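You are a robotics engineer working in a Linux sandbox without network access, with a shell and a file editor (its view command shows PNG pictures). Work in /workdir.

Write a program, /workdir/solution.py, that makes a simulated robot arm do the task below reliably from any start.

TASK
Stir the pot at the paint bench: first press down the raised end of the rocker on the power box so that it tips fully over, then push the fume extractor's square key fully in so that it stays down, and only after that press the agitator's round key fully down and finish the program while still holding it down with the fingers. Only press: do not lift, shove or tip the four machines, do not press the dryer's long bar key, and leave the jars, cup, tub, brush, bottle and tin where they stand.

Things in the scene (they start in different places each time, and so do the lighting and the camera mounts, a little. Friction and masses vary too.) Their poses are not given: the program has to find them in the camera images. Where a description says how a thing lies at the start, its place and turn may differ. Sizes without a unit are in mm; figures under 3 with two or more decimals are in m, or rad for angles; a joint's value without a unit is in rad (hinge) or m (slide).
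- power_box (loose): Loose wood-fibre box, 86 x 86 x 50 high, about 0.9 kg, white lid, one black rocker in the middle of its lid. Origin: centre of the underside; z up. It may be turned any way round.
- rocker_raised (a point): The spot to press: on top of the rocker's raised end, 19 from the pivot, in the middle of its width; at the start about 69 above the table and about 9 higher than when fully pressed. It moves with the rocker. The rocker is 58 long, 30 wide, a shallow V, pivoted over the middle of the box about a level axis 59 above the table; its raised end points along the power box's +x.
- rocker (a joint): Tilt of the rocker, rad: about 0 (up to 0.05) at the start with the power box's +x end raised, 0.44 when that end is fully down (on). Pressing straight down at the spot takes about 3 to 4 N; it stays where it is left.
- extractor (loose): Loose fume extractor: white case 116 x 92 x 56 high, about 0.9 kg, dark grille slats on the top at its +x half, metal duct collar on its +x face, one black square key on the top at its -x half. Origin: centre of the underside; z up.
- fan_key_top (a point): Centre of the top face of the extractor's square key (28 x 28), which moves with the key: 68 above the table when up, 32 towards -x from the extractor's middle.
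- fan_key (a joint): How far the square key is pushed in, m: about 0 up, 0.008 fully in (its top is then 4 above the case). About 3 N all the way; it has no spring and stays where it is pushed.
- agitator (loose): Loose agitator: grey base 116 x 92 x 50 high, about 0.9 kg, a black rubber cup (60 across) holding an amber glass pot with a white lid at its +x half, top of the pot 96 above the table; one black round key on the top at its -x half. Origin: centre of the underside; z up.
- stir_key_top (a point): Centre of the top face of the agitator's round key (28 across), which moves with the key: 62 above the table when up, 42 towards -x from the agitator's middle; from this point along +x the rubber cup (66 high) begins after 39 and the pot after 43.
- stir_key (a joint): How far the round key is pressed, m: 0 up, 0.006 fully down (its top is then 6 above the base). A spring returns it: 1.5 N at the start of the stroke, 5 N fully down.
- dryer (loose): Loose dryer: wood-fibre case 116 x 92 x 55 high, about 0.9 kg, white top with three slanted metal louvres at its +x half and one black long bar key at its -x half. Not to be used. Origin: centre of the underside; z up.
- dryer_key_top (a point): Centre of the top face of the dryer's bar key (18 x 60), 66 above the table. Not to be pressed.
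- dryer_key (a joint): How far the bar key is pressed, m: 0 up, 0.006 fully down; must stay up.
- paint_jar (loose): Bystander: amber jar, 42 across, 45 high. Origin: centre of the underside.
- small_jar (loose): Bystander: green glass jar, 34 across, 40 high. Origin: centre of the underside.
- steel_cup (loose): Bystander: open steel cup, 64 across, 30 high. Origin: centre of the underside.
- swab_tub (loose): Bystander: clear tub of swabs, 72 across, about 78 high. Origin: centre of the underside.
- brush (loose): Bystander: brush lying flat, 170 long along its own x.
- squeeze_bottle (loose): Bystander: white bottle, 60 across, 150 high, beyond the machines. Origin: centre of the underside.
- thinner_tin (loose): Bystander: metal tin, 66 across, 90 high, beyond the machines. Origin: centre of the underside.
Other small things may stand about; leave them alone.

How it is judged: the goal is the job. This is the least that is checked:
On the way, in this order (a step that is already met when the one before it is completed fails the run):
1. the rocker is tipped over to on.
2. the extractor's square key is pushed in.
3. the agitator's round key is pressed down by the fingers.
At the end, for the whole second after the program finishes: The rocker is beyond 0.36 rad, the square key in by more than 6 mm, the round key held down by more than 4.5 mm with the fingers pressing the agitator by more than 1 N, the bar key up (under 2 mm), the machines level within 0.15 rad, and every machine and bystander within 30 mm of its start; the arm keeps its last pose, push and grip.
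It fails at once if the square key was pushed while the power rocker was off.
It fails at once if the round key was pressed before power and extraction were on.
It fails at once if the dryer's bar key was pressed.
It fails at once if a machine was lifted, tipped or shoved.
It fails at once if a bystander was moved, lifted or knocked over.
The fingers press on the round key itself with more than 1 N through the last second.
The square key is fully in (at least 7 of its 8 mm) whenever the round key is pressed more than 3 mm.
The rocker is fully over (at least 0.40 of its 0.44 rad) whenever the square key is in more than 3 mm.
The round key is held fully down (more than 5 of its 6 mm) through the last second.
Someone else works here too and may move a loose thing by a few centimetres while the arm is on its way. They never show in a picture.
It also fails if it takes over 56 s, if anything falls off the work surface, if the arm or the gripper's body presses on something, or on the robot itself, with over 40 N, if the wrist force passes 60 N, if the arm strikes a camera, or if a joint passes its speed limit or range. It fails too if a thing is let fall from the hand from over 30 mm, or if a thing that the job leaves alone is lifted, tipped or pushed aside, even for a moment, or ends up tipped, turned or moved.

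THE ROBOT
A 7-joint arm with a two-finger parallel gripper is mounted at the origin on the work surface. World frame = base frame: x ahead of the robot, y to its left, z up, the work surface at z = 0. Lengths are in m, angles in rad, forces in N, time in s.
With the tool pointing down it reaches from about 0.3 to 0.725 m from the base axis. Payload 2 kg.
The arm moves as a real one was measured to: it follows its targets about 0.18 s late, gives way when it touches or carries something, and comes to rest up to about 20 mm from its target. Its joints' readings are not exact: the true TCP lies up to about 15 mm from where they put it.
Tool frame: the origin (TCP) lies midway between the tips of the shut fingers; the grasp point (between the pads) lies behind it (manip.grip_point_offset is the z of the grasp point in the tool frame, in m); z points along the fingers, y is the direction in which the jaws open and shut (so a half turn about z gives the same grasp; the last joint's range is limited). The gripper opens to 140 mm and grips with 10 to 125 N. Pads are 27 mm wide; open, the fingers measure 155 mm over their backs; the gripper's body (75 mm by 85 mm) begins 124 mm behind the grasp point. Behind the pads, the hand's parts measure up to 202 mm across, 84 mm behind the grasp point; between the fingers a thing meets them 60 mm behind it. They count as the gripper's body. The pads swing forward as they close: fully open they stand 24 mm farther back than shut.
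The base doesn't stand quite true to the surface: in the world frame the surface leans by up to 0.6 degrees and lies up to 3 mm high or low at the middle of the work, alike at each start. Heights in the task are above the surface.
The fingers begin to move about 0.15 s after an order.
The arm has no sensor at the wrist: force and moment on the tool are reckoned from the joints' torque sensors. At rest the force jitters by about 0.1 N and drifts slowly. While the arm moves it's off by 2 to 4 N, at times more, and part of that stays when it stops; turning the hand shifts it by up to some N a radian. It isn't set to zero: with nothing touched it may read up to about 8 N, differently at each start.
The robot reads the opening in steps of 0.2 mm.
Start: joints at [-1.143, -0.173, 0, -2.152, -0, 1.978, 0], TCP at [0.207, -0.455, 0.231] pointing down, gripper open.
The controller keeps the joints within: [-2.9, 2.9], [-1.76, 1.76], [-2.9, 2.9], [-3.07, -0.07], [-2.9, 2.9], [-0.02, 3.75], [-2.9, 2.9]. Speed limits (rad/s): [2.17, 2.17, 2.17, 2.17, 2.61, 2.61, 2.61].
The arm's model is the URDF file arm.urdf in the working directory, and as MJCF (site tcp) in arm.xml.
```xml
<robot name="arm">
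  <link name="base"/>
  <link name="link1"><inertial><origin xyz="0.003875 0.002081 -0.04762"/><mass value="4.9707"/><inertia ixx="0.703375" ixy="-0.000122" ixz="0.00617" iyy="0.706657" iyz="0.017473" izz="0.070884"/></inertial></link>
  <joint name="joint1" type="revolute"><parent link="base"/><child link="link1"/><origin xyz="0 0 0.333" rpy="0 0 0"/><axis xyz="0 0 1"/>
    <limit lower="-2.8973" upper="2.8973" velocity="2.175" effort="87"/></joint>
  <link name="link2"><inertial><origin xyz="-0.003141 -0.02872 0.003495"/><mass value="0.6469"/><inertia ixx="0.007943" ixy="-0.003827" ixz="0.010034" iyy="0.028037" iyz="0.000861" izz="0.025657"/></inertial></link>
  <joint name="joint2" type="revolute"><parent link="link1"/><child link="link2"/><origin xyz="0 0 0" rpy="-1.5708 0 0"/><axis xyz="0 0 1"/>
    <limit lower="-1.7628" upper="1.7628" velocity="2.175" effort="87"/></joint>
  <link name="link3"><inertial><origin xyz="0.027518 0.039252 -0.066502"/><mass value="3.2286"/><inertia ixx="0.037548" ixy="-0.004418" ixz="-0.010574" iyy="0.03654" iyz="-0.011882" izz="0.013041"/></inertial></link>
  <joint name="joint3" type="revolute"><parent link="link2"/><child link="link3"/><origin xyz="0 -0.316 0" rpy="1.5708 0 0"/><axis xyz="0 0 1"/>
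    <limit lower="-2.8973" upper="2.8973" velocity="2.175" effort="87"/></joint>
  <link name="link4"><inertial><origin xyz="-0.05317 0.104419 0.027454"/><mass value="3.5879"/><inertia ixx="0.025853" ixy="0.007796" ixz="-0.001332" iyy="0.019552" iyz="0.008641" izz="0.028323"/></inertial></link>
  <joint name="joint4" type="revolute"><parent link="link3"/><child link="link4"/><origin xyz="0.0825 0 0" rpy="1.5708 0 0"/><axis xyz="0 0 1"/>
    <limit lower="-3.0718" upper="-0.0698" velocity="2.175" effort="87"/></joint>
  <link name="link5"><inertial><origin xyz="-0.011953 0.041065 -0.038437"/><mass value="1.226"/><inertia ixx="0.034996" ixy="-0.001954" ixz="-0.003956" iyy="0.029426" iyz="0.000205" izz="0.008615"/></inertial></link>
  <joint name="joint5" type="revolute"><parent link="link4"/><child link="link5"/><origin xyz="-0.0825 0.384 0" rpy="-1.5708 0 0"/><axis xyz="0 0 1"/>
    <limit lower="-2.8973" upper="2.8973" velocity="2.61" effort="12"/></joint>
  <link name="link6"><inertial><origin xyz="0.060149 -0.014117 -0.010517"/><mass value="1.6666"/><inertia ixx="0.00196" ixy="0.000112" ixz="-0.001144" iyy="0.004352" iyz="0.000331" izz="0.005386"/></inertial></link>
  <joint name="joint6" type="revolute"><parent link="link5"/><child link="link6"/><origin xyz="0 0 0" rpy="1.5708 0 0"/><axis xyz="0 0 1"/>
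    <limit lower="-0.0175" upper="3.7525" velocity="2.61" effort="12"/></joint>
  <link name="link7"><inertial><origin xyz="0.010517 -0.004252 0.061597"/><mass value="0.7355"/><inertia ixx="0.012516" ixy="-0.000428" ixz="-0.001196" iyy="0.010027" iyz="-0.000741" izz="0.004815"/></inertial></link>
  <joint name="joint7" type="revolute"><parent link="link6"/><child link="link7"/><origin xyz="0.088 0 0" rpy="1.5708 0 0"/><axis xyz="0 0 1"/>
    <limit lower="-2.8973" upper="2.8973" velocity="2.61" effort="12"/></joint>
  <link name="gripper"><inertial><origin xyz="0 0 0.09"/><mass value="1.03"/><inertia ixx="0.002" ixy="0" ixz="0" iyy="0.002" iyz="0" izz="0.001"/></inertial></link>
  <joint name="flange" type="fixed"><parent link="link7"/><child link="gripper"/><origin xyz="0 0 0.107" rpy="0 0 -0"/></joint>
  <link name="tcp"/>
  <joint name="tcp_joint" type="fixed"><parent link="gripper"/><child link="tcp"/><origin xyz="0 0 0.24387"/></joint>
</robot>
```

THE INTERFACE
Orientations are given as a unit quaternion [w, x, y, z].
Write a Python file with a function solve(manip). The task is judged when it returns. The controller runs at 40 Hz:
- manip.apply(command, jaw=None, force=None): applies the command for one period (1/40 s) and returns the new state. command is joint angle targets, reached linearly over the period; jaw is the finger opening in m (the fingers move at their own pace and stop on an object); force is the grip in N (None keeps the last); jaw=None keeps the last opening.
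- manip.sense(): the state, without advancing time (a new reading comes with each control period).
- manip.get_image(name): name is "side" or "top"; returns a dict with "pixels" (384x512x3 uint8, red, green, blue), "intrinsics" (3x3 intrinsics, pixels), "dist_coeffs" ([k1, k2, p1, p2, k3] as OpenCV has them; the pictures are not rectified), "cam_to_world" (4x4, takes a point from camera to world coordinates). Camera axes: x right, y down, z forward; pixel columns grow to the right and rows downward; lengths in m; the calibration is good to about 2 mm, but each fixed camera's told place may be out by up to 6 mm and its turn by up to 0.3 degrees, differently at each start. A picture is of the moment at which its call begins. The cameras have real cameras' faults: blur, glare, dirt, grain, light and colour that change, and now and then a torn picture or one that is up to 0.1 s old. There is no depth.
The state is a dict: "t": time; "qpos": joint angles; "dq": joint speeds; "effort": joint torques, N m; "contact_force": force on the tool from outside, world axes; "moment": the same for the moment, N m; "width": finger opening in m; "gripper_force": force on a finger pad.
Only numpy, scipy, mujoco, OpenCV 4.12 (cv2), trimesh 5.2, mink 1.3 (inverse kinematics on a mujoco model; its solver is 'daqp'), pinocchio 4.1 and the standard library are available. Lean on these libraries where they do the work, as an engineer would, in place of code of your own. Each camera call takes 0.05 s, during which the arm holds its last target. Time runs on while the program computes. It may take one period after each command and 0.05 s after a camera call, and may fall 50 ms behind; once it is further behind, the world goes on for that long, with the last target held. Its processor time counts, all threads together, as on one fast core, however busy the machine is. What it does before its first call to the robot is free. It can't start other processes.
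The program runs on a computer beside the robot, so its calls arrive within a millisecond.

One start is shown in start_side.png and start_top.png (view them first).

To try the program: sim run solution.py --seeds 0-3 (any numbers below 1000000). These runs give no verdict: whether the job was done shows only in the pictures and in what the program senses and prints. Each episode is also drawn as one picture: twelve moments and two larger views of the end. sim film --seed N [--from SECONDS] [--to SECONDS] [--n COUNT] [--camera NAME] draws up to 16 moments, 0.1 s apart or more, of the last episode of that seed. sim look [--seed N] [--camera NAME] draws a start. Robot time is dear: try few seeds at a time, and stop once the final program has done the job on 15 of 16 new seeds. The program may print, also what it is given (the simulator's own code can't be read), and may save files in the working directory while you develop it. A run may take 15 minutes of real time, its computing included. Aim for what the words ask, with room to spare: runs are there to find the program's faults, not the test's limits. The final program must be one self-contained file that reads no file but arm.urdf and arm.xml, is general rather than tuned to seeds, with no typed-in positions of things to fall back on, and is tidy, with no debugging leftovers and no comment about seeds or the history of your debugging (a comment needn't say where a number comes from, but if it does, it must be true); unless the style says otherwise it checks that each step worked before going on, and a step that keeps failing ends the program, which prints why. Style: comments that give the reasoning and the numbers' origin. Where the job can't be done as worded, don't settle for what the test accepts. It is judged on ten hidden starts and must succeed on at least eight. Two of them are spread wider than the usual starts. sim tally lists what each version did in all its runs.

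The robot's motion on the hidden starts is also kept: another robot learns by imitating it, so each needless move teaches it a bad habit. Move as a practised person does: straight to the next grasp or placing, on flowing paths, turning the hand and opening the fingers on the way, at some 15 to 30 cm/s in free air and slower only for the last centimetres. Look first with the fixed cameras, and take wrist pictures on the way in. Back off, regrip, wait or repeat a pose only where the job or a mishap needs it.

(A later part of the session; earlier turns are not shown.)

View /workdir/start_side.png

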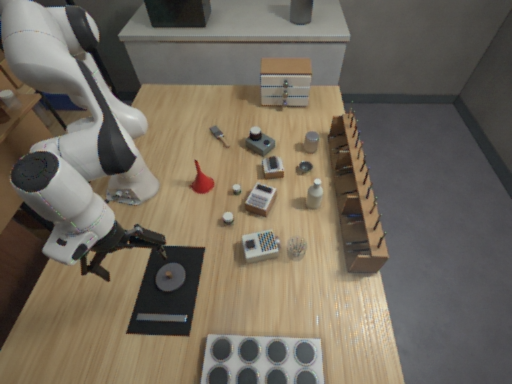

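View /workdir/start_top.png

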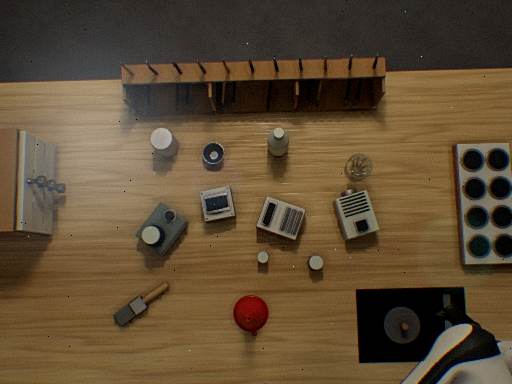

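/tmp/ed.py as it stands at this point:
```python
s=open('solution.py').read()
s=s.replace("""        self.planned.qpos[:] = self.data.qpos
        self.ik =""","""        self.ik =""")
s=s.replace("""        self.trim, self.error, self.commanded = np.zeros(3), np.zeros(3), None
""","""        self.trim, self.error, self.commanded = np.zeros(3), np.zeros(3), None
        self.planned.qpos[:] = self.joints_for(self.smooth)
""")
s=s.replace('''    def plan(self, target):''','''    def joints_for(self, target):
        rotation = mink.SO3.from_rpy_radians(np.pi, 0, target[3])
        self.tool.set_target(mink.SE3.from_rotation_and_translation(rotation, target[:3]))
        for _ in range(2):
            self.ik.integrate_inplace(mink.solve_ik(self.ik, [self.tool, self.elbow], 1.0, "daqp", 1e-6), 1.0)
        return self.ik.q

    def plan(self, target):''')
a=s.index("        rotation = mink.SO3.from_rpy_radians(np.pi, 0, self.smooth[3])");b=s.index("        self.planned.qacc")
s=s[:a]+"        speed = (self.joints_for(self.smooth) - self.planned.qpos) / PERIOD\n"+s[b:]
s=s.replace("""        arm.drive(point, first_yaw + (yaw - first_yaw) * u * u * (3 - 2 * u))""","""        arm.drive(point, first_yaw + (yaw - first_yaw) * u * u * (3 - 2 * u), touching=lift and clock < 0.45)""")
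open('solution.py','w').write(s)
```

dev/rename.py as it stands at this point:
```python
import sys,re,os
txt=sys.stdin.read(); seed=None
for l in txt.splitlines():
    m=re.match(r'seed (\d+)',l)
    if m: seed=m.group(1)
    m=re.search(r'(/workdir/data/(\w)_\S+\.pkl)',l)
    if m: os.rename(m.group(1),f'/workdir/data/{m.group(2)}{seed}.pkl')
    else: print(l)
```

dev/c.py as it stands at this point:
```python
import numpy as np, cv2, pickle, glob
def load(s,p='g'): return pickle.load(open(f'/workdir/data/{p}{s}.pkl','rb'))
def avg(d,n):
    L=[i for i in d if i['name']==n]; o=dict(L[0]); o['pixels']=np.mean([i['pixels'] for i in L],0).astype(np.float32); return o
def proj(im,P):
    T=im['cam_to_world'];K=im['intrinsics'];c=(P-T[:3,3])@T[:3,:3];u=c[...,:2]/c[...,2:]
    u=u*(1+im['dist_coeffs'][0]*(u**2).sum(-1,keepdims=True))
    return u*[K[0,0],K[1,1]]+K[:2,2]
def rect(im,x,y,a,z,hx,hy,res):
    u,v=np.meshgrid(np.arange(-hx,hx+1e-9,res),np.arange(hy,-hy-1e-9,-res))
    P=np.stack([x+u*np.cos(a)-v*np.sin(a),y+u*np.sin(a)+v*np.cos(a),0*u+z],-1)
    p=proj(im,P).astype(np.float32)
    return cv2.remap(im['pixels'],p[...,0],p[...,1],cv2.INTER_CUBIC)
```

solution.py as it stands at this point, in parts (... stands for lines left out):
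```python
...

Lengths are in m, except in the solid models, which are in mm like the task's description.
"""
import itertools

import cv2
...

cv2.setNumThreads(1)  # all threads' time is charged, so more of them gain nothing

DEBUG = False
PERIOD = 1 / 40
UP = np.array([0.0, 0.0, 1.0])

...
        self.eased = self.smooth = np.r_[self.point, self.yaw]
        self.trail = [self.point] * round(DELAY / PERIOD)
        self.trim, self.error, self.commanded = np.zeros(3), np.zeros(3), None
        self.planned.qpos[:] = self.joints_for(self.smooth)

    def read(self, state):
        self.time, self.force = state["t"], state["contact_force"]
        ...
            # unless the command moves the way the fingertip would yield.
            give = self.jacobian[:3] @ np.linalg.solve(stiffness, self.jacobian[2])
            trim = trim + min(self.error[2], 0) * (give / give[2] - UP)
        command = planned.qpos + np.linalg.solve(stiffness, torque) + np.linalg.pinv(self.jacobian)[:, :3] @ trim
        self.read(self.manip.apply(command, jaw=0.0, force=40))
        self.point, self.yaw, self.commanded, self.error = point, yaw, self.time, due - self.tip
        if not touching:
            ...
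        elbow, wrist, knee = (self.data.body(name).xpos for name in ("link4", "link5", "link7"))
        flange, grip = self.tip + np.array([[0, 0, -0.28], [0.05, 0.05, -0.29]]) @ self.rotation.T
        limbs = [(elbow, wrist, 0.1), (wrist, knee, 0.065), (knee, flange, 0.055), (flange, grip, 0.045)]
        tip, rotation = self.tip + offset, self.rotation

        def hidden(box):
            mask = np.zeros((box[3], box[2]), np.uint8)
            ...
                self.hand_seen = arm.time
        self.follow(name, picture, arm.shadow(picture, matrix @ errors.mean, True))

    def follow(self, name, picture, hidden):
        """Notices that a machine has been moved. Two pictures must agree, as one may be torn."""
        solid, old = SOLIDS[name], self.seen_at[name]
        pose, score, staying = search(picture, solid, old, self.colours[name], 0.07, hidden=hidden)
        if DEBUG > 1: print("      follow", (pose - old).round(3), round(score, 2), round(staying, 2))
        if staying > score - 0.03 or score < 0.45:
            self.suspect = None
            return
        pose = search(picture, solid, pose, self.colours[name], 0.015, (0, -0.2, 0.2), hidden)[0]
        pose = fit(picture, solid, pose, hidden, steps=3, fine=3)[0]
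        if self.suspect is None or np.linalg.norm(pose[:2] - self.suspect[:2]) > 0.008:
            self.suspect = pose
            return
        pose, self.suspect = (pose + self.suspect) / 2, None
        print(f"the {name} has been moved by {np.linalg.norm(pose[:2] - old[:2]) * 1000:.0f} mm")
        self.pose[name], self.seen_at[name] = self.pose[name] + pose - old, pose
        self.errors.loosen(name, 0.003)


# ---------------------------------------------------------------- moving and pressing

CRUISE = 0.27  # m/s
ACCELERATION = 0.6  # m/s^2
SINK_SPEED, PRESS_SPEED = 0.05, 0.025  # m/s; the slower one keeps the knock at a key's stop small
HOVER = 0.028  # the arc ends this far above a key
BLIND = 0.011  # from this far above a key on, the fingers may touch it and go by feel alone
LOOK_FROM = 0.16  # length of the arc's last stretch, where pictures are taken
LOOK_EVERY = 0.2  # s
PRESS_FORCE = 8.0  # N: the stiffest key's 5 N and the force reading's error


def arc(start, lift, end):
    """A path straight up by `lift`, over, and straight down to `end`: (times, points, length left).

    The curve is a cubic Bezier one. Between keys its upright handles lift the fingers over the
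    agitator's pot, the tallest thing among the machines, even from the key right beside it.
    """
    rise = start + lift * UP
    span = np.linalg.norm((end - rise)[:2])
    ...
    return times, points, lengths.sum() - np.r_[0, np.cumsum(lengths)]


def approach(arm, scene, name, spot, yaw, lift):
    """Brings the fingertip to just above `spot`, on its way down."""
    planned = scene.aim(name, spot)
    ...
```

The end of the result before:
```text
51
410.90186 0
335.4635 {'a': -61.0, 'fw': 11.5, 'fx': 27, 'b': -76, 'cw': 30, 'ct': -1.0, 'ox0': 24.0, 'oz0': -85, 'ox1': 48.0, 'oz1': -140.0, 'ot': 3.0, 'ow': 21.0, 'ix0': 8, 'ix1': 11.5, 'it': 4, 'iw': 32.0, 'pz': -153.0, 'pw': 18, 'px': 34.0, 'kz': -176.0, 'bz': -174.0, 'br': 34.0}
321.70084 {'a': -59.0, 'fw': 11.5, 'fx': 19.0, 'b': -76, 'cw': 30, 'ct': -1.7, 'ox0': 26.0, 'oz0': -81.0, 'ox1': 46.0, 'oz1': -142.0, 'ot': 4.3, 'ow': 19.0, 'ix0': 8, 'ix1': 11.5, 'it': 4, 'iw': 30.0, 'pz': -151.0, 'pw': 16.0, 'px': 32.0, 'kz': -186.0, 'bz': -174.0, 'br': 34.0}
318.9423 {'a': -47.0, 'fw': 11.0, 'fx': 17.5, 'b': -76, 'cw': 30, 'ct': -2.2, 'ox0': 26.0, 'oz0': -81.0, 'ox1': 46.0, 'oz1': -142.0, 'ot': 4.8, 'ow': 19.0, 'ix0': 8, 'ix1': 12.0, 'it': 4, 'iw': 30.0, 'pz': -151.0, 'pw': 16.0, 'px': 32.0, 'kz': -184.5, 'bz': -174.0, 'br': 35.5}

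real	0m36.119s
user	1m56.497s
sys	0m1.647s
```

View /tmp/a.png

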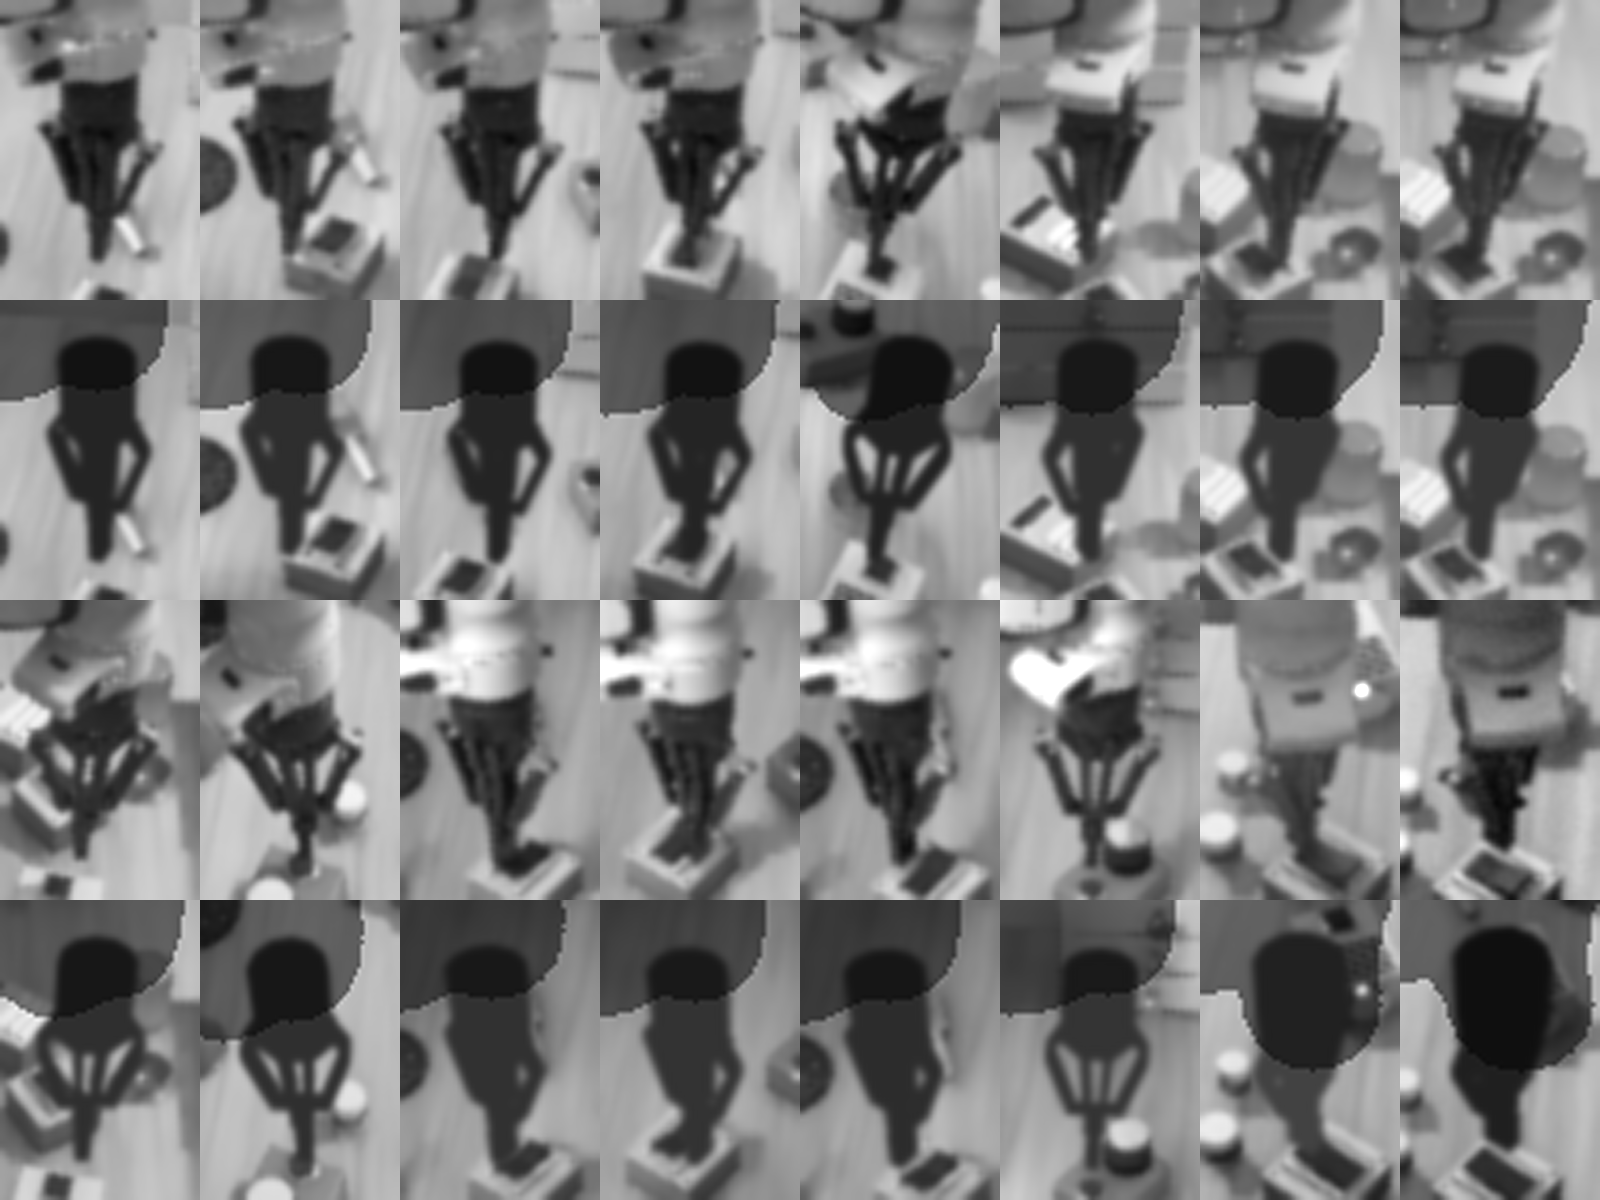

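```bash
cd /workdir; cat > /tmp/ed.py <<'E'
import re
s=open('solution.py').read()
s=re.sub(r'.*if DEBUG.*\n','',s).replace("DEBUG = False\n","")
# moved machines
a=s.index('    def follow(');b=s.index('# ---------------------------------------------------------------- moving')
s=s[:a]+'''    def follow(self, name, picture, hidden):
        """Notices that a machine has been moved. Two pictures must agree, as one may be torn."""
        solid, old, colours = SOLIDS[name], self.seen_at[name], self.colours[name]
        earlier, self.suspect = self.suspect, None
        pose, score, staying = search(picture, solid, old, colours, 0.08, hidden=hidden)
        if staying > max(score - 0.03, 0.8):
            return
        pose, score, _ = search(picture, solid, pose, colours, 0.02, (0, -0.25, 0.25, -0.5, 0.5), hidden)
        if score < max(staying + 0.04, 0.5):
            return
        pose = fit(picture, solid, pose, hidden, steps=3, fine=3)[0]
        if earlier is None or np.linalg.norm(pose[:2] - earlier[:2]) > 0.008:
            self.suspect = pose
            return
        pose = (pose + earlier) / 2
        print(f"the {name} has been moved by {np.linalg.norm(pose[:2] - old[:2]) * 1000:.0f} mm")
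        self.pose[name], self.seen_at[name] = self.pose[name] + pose - old, pose
        self.errors.loosen(name, 0.002)
        # The fingers are found against the backdrop, so the machine is moved in it too.
        for place, paints in ((old, np.tile(colours[0], (len(colours), 1))), (pose, colours)):
            left, top, width, height = box = picture.window(placed(solid, place), 3)
            cover = solid.draw(picture, turn("z", place[2]), np.r_[place[:2], 0], box, 3)
            patch = self.backdrop.pixels[top:top + height, left:left + width]
            patch[:] = patch * cover[..., :1] + cover[..., 1:] @ paints[1:]

    def note_touch(self, name, spot):
        """The fingertip rests at the height of `spot`. This settles the error along the camera's
        line of sight, which pictures cannot, and so improves the aim sideways as well."""
        point, matrix = self.offset(name, spot)
        self.errors.update(matrix[2:], self.arm.tip[2:] - point[2], 0.001 ** 2 * np.eye(1))

    def turn_round(self, name):
        for poses in (self.pose, self.seen_at):
            poses[name] = poses[name] + (0, 0, np.pi)


'''+s[b:]
s=s.replace("SINK_SPEED, PRESS_SPEED = 0.05, 0.025","SINK_SPEED, PRESS_SPEED = 0.06, 0.028").replace("BLIND = 0.011","BLIND = 0.008").replace("HOVER = 0.028","HOVER = 0.026")
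s=s.replace('''PRESS_FORCE = 8.0  # N: the stiffest key's 5 N and the force reading's error
''','''PRESS_FORCE = 9.0  # N: the stiffest key's 5 N and the force reading's 4 N of error
BUMP_FORCE = 14.0  # N; well beyond what the reading wanders by in free air
HAND_YAW = -np.pi / 2  # shows the side camera the fingers' full outline, and is near the start's
ATTEMPTS = 4

# Machine, key's name, middle of the key's top when up, stroke, height of the machine's top there.
# The flat fingertip meets the rocker at its very end, which is 72 mm up and comes down to 60 mm.
Key = collections.namedtuple("Key", "machine label spot stroke deck")
ROCKER = Key("power box", "rocker", np.array([0.019, 0, 0.072]), 0.012, 0.05)
FAN_KEY = Key("extractor", "square key", np.array([-0.032, 0, 0.068]), 0.008, 0.056)
STIR_KEY = Key("agitator", "round key", np.array([-0.042, 0, 0.062]), 0.006, 0.05)
''').replace("import itertools","import collections\nimport itertools")
a=s.index('def approach(')
s=s[:a]+'''def fingertip_spot(scene, key):
    """Where on the machine the middle of the fingertip (27 x 15 mm) should come down."""
    if key is not ROCKER:
        return key.spot
    # Its inner edge must stay between the pivot, or the other end rises against it, and the
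    # rocker's end, 27 mm out; 14 mm leaves as much room either way and covers the told spot.
    angle = scene.pose[key.machine][2] - HAND_YAW
    return np.array([0.014 + 0.0135 * abs(np.cos(angle)) + 0.0075 * abs(np.sin(angle)), 0, key.spot[2]])


def approach(arm, scene, key):
    """Brings the fingertip to just above the key, on its way down; False if it met something."""
    def aim():
        return scene.aim(key.machine, fingertip_spot(scene, key))

    planned, pushing = aim(), arm.commanded is not None
    lift = max(arm.tip[2] - arm.point[2], 0) + HOVER if pushing else 0
    times, points, left = arc(arm.point, lift, planned + HOVER * UP)
    first_yaw, clock, sunk, shift = arm.yaw, 0.0, 0.0, np.zeros(3)
    while sunk < HOVER - BLIND:
        dt = arm.periods() * PERIOD
        clock += dt
        change = aim() - planned - shift
        shift = shift + change * (1 - np.exp(-dt / 0.12))
        if clock > times[-1] + 4:
            raise Failure(f"the fingers and the {key.machine} cannot be made out in the side picture")
        # Below the arc, go on down only with the machine and the fingers both accounted for.
        if clock > times[-1] and np.linalg.norm(change[:2]) < 0.005 and scene.is_sure():
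            sunk += np.interp(sunk, (0, HOVER - BLIND), (SINK_SPEED, PRESS_SPEED)) * min(dt, clock - times[-1])
        point = np.array([np.interp(clock, times, axis) for axis in points.T]) + shift - sunk * UP
        u = min(clock / times[-1], 1)
        pushing = pushing and clock < 0.45  # about the time the last push takes to ease off
        arm.drive(point, first_yaw + (HAND_YAW - first_yaw) * u * u * (3 - 2 * u), pushing)
        if pushing:
            continue
        if arm.force[2] - arm.idle_force[2] > BUMP_FORCE:
            return False
        if np.interp(clock, times, left) < LOOK_FROM and arm.time - scene.looked > LOOK_EVERY - PERIOD / 2:
            scene.look(key.machine)
    return True


def sink(arm, floor):
    """Sinks until a firm push gets no further, or to `floor`. Returns the heights and pushes."""
    heights, forces, touching = [], [], False
    while arm.tip[2] > floor and arm.point[2] > floor - 0.02:
        arm.drive(arm.point - PRESS_SPEED * arm.periods() * PERIOD * UP, arm.yaw, touching)
        heights.append(arm.tip[2])
        forces.append(arm.force[2])
        pushes = np.array(forces) - np.median(forces[:6])  # the reading's zero, at this very speed
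        touching = touching or pushes[-1] > 2
        if pushes[-3:].min() > PRESS_FORCE and (np.ptp(heights[-3:]) < 0.0004 or pushes[-1] > 2 * PRESS_FORCE):
            break
    return np.array(heights), pushes


def gave_way(heights, pushes, stroke):
    """Whether the fingers rode a key down its stroke to a firm stop.

    Every key resists with 2 N or more over the lower part of its stroke. A casing, or the
    rocker's low end, is not felt at all until the stop.
    """
    above = heights - heights[-1]
    riding, free = pushes[(above > 0.001) & (above < 0.6 * stroke)], pushes[above > stroke + 0.001]
    zero = np.median(free[-6:]) if len(free) else 0
    return pushes[-1] > PRESS_FORCE and len(riding) > 0 and np.median(riding) - zero > 1.5


def press(arm, scene, key):
    """Presses a key to its stop and leaves the fingers pushing on it. Returns the force's zero."""
    for _ in range(ATTEMPTS):
        if not approach(arm, scene, key):
            print(f"the fingers met something above the {key.label}")
            continue
        spot = fingertip_spot(scene, key)
        down, deck = spot - key.stroke * UP, np.r_[spot[:2], key.deck]
        heights, pushes = sink(arm, scene.aim(key.machine, deck)[2] - 0.015)
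        excess = heights[-1] - scene.aim(key.machine, down)[2]
        if gave_way(heights, pushes, key.stroke):
            print(f"{key.label} down, {pushes[-1]:.0f} N at its stop, {excess * 1000:+.1f} mm from the expected height")
            scene.note_touch(key.machine, down)
            return arm.force[2] - pushes[-1]
        print(f"the {key.label} did not give way; stopped {excess * 1000:+.1f} mm from its lowest")
        scene.errors.loosen("play", 0.003)
        if key is ROCKER and excess > (deck[2] - down[2]) / 2:  # too high for the lid: it was the low end
            scene.note_touch(key.machine, down)
            scene.turn_round(key.machine)
        elif pushes[-1] > PRESS_FORCE:
            scene.note_touch(key.machine, deck)
    raise Failure(f"the {key.label} did not go down in {ATTEMPTS} attempts")


def hold(arm, zero):
    """Keeps the last command, which goes on pushing, and checks that the key stays down."""
    height = arm.tip[2]
    for _ in range(10):
        arm.read(arm.manip.apply(arm.command))
    push = arm.force[2] - zero
    if push < 6 or arm.tip[2] > height + 0.001:  # the key's spring takes 5 N
        raise Failure(f"the round key is not held down (push {push:.1f} N)")
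    print(f"holding the round key with {push:.0f} N")


MODEL = mujoco.MjModel.from_xml_path("arm.xml")


def solve(manip):
    try:
        arm = Arm(manip, MODEL)
        scene = Scene(manip, arm)
        press(arm, scene, ROCKER)
        press(arm, scene, FAN_KEY)
        hold(arm, press(arm, scene, STIR_KEY))
    except Failure as failure:
        print(f"stopped: {failure}")
'''
s=s.replace("""        command = planned.qpos + np.linalg.solve(stiffness, torque) + np.linalg.pinv(self.jacobian)[:, :3] @ trim
        self.read(self.manip.apply(command,""","""        self.command = planned.qpos + np.linalg.solve(stiffness, torque) + np.linalg.pinv(self.jacobian)[:, :3] @ trim
        self.read(self.manip.apply(self.command,""")
s=s.replace("""        self.planned.qpos[:] = self.joints_for(self.smooth)
""","""        self.planned.qpos[:] = self.command = self.joints_for(self.smooth)
        self.idle_force = self.force
""")
# hand: match only below the knuckles
s=s.replace("""        tip, rotation = self.tip + offset, self.rotation
""","""        if not with_hand:  # its shiny knuckles have no dependable look
            limbs.append((*(self.tip + np.array([[0, -0.055, -0.175], [0, 0.055, -0.175]]) @ self.rotation.T), 0.02))
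        tip, rotation = self.tip + offset, self.rotation
""")
open('solution.py','w').write(s)
E
python /tmp/ed.py
cat > dev/run_tail.py <<'E'

_solve,_sink,_search,_fh=solve,sink,search,find_hand
def solve(manip):
    global sink,search,find_hand,Scene
    m=Rec(manip);buf=[];box={}
    _S=Scene
    def Scene(*a):
        box['s']=_S(*a);print('survey done',m.sense()['t'],{k:v.round(2).tolist() for k,v in box['s'].pose.items()});return box['s']
    def sink(arm,floor):
        t=arm.time;h,p=_sink(arm,floor);e=box['s'].errors;ab=(h-h[-1])*1e3
        print('  ',' '.join(buf));buf.clear()
        print('   t %.1f'%t,'prof',[round(float(np.median(p[(ab>a)&(ab<=a+2)])),1) if ((ab>a)&(ab<=a+2)).any() else None for a in range(1,19,2)],'err',(arm.error*1e3).round(1),'tip',(e.of_tip(arm)@e.mean*1e3).round(1))
        m.marks.append((t,arm.time,h,p));return h,p
    def search(*a,**k):
        r=_search(*a,**k);buf.append('%.2f'%r[2]+('/%.2f'%r[1] if r[1]>r[2]+.005 else ''));return r
    def find_hand(pic,back,tip,*a):
        r=_fh(pic,back,tip,*a);buf.append('X' if r is None else '(%.1f,%.1f)'%tuple(r-pic.project(tip)));return r
    try:_solve(m)
    finally: m.save('r')
E
cat > dev/go.sh <<'E'
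cd /workdir; cat dev/h.py solution.py dev/run_tail.py > dev/logged.py; sim run dev/logged.py --seeds $1 | python dev/rename.py; sim tally | grep logged | tail -1
E
sh dev/go.sh 0-5
```

```text
seed 0: ran (14.93 s, 0.16 s of it while the program computed)
  peaks (forces smoothed over 0.04 s; joint_speed as a share of its limit): {'wrist_N': 12.44, 'joint_speed': 0.3}
  printed:
    survey done 0.5583 {'power box': [0.6, -0.06, 0.16], 'extractor': [0.49, -0.41, 3.81], 'agitator': [0.62, 0.32, 1.32]}
       (0.1,-0.9) 0.90 (-0.9,0.8) 0.90 (0.0,-0.2) 0.91 (-0.3,-0.0) 0.91 (-0.4,0.1) 0.90 (-0.2,0.1) 0.89 (-0.2,0.1) 0.90
       t 3.8 prof [3.3, 1.9, 2.0, 2.6, 2.7, 2.1, 0.1, -0.4, None] err [ -2.4  -0.5 -13.7] tip [-2.1  1.3 -0.8]
    rocker down, 11 N at its stop, +7.9 mm from the expected height
       (0.6,-0.8) 0.86 (0.3,-0.7) 0.86 (0.3,-0.7) 0.84 (0.2,-0.9) 0.85 (0.1,-1.0) 0.84 (-0.0,-1.2) 0.81 (-0.1,-0.1) 0.75 0.75
       t 7.5 prof [4.2, 4.0, 3.2, 2.4, 0.2, 0.2, -0.5, -0.2, 0.0] err [-0.8 -1.  -9.3] tip [-0.6  9.2 -6.8]
    square key down, 10 N at its stop, -0.4 mm from the expected height
       (0.2,0.5) 0.71/0.73 0.73 (0.1,0.4) 0.86 (-0.1,-0.2) 0.86 (-0.2,-0.4) 0.87 (-0.2,-0.1) 0.85 (-0.1,0.1) 0.84 (0.1,0.5) 0.84
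       t 12.4 prof [4.5, 3.2, 1.5, 0.4, 0.0, 0.3, -0.0, 0.0, None] err [-0.1  0.3 -9.7] tip [-4.7  4.7 -6.9]
    round key down, 10 N at its stop, +1.3 mm from the expected height
    holding the round key with 11 N
seed 1: ran (12.06 s, 0.26 s of it while the program computed)
  peaks (forces smoothed over 0.04 s; joint_speed as a share of its limit): {'wrist_N': 13.19, 'joint_speed': 0.37}
  printed:
    survey done 0.6583 {'power box': [0.4, -0.37, 1.22], 'extractor': [0.47, 0.09, 5.34], 'agitator': [0.64, -0.02, 5.1]}
       (1.5,-2.8) 0.96 (0.5,0.2) 0.96 (-0.3,-1.0) 0.96 (-0.4,-0.7) 0.95 (-2.1,-1.6) 0.96 (0.0,0.0) 0.95 (-0.2,-0.4) 0.95
       t 2.7 prof [4.3, 3.2, 3.1, 3.3, 2.5, -0.3, 0.0, -0.0, None] err [-0.3 -1.7 -7.8] tip [-0.6  7.1 -1. ]
    rocker down, 10 N at its stop, +8.2 mm from the expected height
       (0.9,-0.0) 0.73 0.73 (0.3,-0.1) 0.73 0.73 (0.1,-0.1) 0.76 0.76 (-0.0,-0.0) 0.81 (-0.0,-0.0) 0.80 0.80 (-0.0,0.0) 0.76 0.76 (-0.0,0.0) 0.77 0.77
       t 6.5 prof [4.1, 3.6, 3.3, 0.7, 0.2, 0.3, 0.6, 0.4, 0.2] err [-0.4  0.6 -6.9] tip [-5.9  3.5 -5.8]
    square key down, 13 N at its stop, +0.0 mm from the expected height
       (-0.1,0.1) 0.90 (-0.1,0.2) 0.90 (0.0,0.1) 0.92 (0.1,-0.2) 0.93 (0.0,0.1) 0.93 (-0.1,0.2) 0.92 (-0.1,0.2) 0.92
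       t 9.6 prof [3.1, 2.4, 0.3, -0.3, -0.2, 0.4, 0.1, -0.1, -0.3] err [ 0.3 -0.3 -9.1] tip [-5.2  5.5 -7.2]
    round key down, 10 N at its stop, +1.7 mm from the expected height
    holding the round key with 10 N
seed 2: ran (12.66 s, 0.16 s of it while the program computed)
  peaks (forces smoothed over 0.04 s; joint_speed as a share of its limit): {'wrist_N': 12.85, 'joint_speed': 0.3}
  printed:
    survey done 0.5583 {'power box': [0.6, -0.1, 4.5], 'extractor': [0.47, 0.04, 3.62], 'agitator': [0.53, 0.36, 3.58]}
       (2.0,-2.1) 0.96 (1.1,-0.6) 0.97 (0.6,-0.3) 0.97 (0.3,0.2) 0.96 (0.2,0.2) 0.96 (-0.1,-0.3) 0.96 (0.0,0.1) 0.96
       t 3.5 prof [4.6, 3.1, 3.2, 3.2, 2.5, 0.2, -0.8, None, None] err [  0.8   2.4 -10.4] tip [1.9 3.7 2. ]
    rocker down, 10 N at its stop, +10.5 mm from the expected height
       (0.2,0.2) 0.84 (1.5,2.6) 0.86 (0.1,0.1) 0.85 (1.5,0.8) 0.85 (-0.3,-0.2) 0.84 (-0.3,0.0) 0.80 (-0.1,0.1) 0.79 0.79
       t 6.5 prof [3.7, 4.0, 3.6, 3.1, 0.4, 0.4, -0.3, -0.2, 0.2] err [-0.4  1.1 -7.2] tip [-1.6  5.7 -5.7]
    square key down, 13 N at its stop, -0.8 mm from the expected height
       (0.2,-0.1) 0.88 (0.2,0.3) 0.91 (0.2,0.2) 0.91 (0.1,0.2) 0.91 (0.1,0.3) 0.92 (0.1,0.3) 0.89 (0.0,0.4) 0.89
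       t 10.1 prof [3.7, 2.3, 0.9, 0.1, -0.2, -0.1, 0.0, -0.0, None] err [ -0.1   0.7 -12.6] tip [-3.4  3.6 -7.4]
    round key down, 10 N at its stop, +1.2 mm from the expected height
    holding the round key with 12 N
seed 3: ran (13.11 s, 0.18 s of it while the program computed)
  peaks (forces smoothed over 0.04 s; joint_speed as a share of its limit): {'wrist_N': 13.24, 'joint_speed': 0.45}
  printed:
    survey done 0.5833 {'power box': [0.69, -0.07, 5.1], 'extractor': [0.46, 0.09, 1.86], 'agitator': [0.57, 0.23, 4.25]}
       (-0.3,-0.8) 0.93 (-4.9,1.4) 0.93 (-1.8,-0.0) 0.93 (0.8,-0.6) 0.93 (-0.9,-0.8) 0.93 (0.1,0.6) 0.92 (0.2,0.4) 0.92
       t 3.9 prof [5.2, 3.9, 3.7, 3.2, 2.8, 0.4, -0.1, -0.2, None] err [ -0.2   1.9 -11.8] tip [-2.4  2.2 -0.5]
    rocker down, 10 N at its stop, +9.7 mm from the expected height
       (0.3,0.7) 0.89 (0.6,-0.3) 0.89 (0.6,0.6) 0.90 (0.5,-0.1) 0.89 (0.5,0.2) 0.90 (0.2,0.2) 0.89 (0.1,-0.1) 0.87
       t 7.2 prof [2.4, 3.0, 2.6, 2.2, 0.4, -0.3, -0.5, -0.7, -0.3] err [-0.5  1.  -7.5] tip [-3.4  3.8 -6.8]
    square key down, 11 N at its stop, -1.9 mm from the expected height
       (0.0,0.4) 0.93 (-0.1,0.2) 0.93 (-0.1,0.3) 0.93 (-0.2,0.3) 0.88 (-0.2,0.2) 0.84 (-0.0,0.4) 0.79 0.79 (-0.0,0.5) 0.77 0.77
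       t 10.5 prof [3.7, 3.1, 1.8, 0.5, 0.1, -0.5, -0.2, 0.0, 0.0] err [  0.2   0.3 -11.2] tip [-4.8  2.2 -8.1]
    round key down, 10 N at its stop, +0.4 mm from the expected height
    holding the round key with 11 N
seed 4: ran (11.67 s, 0.17 s of it while the program computed)
  peaks (forces smoothed over 0.04 s; joint_speed as a share of its limit): {'wrist_N': 12.15, 'joint_speed': 0.36}
  printed:
    survey done 0.575 {'power box': [0.41, -0.28, 3.81], 'extractor': [0.54, 0.05, 5.87], 'agitator': [0.53, 0.24, 1.69]}
       (0.4,0.7) 0.94 (0.2,-1.9) 0.94 (-0.7,-0.7) 0.94 (-4.5,-0.7) 0.94 (-0.1,-0.3) 0.90 (-0.2,-0.1) 0.89 (-0.2,-0.1) 0.89
       t 2.6 prof [4.2, 3.8, 3.4, 3.4, 3.4, 2.3, 0.5, 0.1, -0.0] err [ 2.   2.  -7.7] tip [-1.9  3.7 -1.4]
    rocker down, 11 N at its stop, +5.6 mm from the expected height
       (-0.3,-0.1) 0.90 (0.0,-0.2) 0.90 (0.1,-0.0) 0.91 (-0.1,0.4) 0.90 (0.1,-0.1) 0.90 (-0.1,-0.2) 0.87 (-0.1,-0.1) 0.86
       t 6.3 prof [3.8, 3.5, 3.3, 0.2, 0.7, 0.6, 0.3, -0.0, 0.1] err [-0.1  0.4 -8.6] tip [-6.5  3.2 -5.2]
    square key down, 11 N at its stop, +0.6 mm from the expected height
       (-0.1,-0.0) 0.50/0.58 0.58/0.60 (0.0,0.1) 0.65 0.65/0.82 (-0.0,0.2) 0.88 (-0.1,0.1) 0.86 (-0.1,0.1) 0.87 (-0.0,0.0) 0.84 (-0.0,0.1) 0.82
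       t 9.1 prof [3.8, 2.9, 1.8, 0.5, 0.7, 0.0, -0.0, 0.2, -0.1] err [-0.2  0.9 -9.3] tip [-7.2  2.2 -6.2]
    round key down, 10 N at its stop, -0.4 mm from the expected height
    holding the round key with 11 N
seed 5: ran (14.02 s, 0.22 s of it while the program computed)
  peaks (forces smoothed over 0.04 s; joint_speed as a share of its limit): {'wrist_N': 12.28, 'joint_speed': 0.34}
  printed:
    survey done 0.6167 {'power box': [0.63, 0.25, 6.02], 'extractor': [0.61, -0.14, 1.39], 'agitator': [0.56, -0.32, 4.3]}
       (-1.5,-0.3) 0.92 (-0.8,0.2) 0.92 (-0.6,0.1) 0.92 (-1.8,-0.0) 0.92 (-0.1,-0.7) 0.92 (0.0,-0.4) 0.91 (0.1,0.4) 0.91
       t 4.8 prof [2.5, 2.4, 3.0, 3.6, 2.8, 1.9, -0.0, 0.0, None] err [ -1.7  -0.1 -14.3] tip [-5.   3.7 -0.9]
    rocker down, 10 N at its stop, +7.9 mm from the expected height
       (0.2,0.4) 0.85 (-0.1,-0.0) 0.86 (0.1,-2.5) 0.85 (-0.2,0.5) 0.85 (0.0,-1.0) 0.87 (-0.2,0.8) 0.86 (-0.2,0.4) 0.86
       t 8.8 prof [4.6, 4.3, 4.5, 3.2, 0.8, 0.3, 0.0, -0.0, 0.2] err [-0.2 -0.2 -7.7] tip [-2.3  7.6 -6. ]
    square key down, 11 N at its stop, +1.8 mm from the expected height
       (-0.1,0.0) 0.91 (0.0,0.1) 0.91 (0.1,-0.4) 0.89 (1.0,-4.0) 0.91 (-0.0,-0.1) 0.91 (0.2,-0.2) 0.90 (0.1,-0.1) 0.89
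       t 11.5 prof [4.2, 2.9, 1.3, 0.4, 0.4, 0.4, 0.7, 0.0, -0.3] err [-0.5 -1.2 -9.6] tip [-0.9  9.  -7.2]
    round key down, 10 N at its stop, +0.6 mm from the expected height
    holding the round key with 11 N
seed 0 drawn, picture: /workdir/pics/film_26_0.png
seed 1 drawn, picture: /workdir/pics/film_26_1.png
seed 2 drawn, picture: /workdir/pics/film_26_2.png
seed 3 drawn, picture: /workdir/pics/film_26_3.png
seed 4 drawn, picture: /workdir/pics/film_26_4.png
seed 5 drawn, picture: /workdir/pics/film_26_5.png
6 run
version 6, dev/logged.py: 6 runs, on seeds 0-5; peak wrist force 13 N, highest fall 0 mm, largest shift of a thing to be left alone 0 mm
```

View /workdir/pics/film_26_4.png

```bash
cd /workdir; cat > dev/v9.py <<'E'
from c import *
import sys
R=[]
for a in sys.argv[1:]:
    log,ims,marks=load(a[1:],a[0]);S=[i['pixels'][90:290,130:380].astype(np.float32).mean(2) for i in ims if i['name']=='side']
    b=np.median(S[:4],0);e=np.median([x/np.median(x) for x in S[-3:]],0);b/=np.median(b)
    R.append(cv2.resize(np.clip(np.dstack([b,e,e])*170,0,255).astype(np.uint8),None,fx=1.8,fy=1.8))
while len(R)%4:R.append(R[0]*0)
cv2.imwrite('/tmp/a.png',np.vstack([np.hstack(R[i:i+4]) for i in range(0,len(R),4)]))
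E
python dev/v9.py r0 r1 r2 r3 r4 r5 p6 p7 p8 p10
```

View /tmp/a.png

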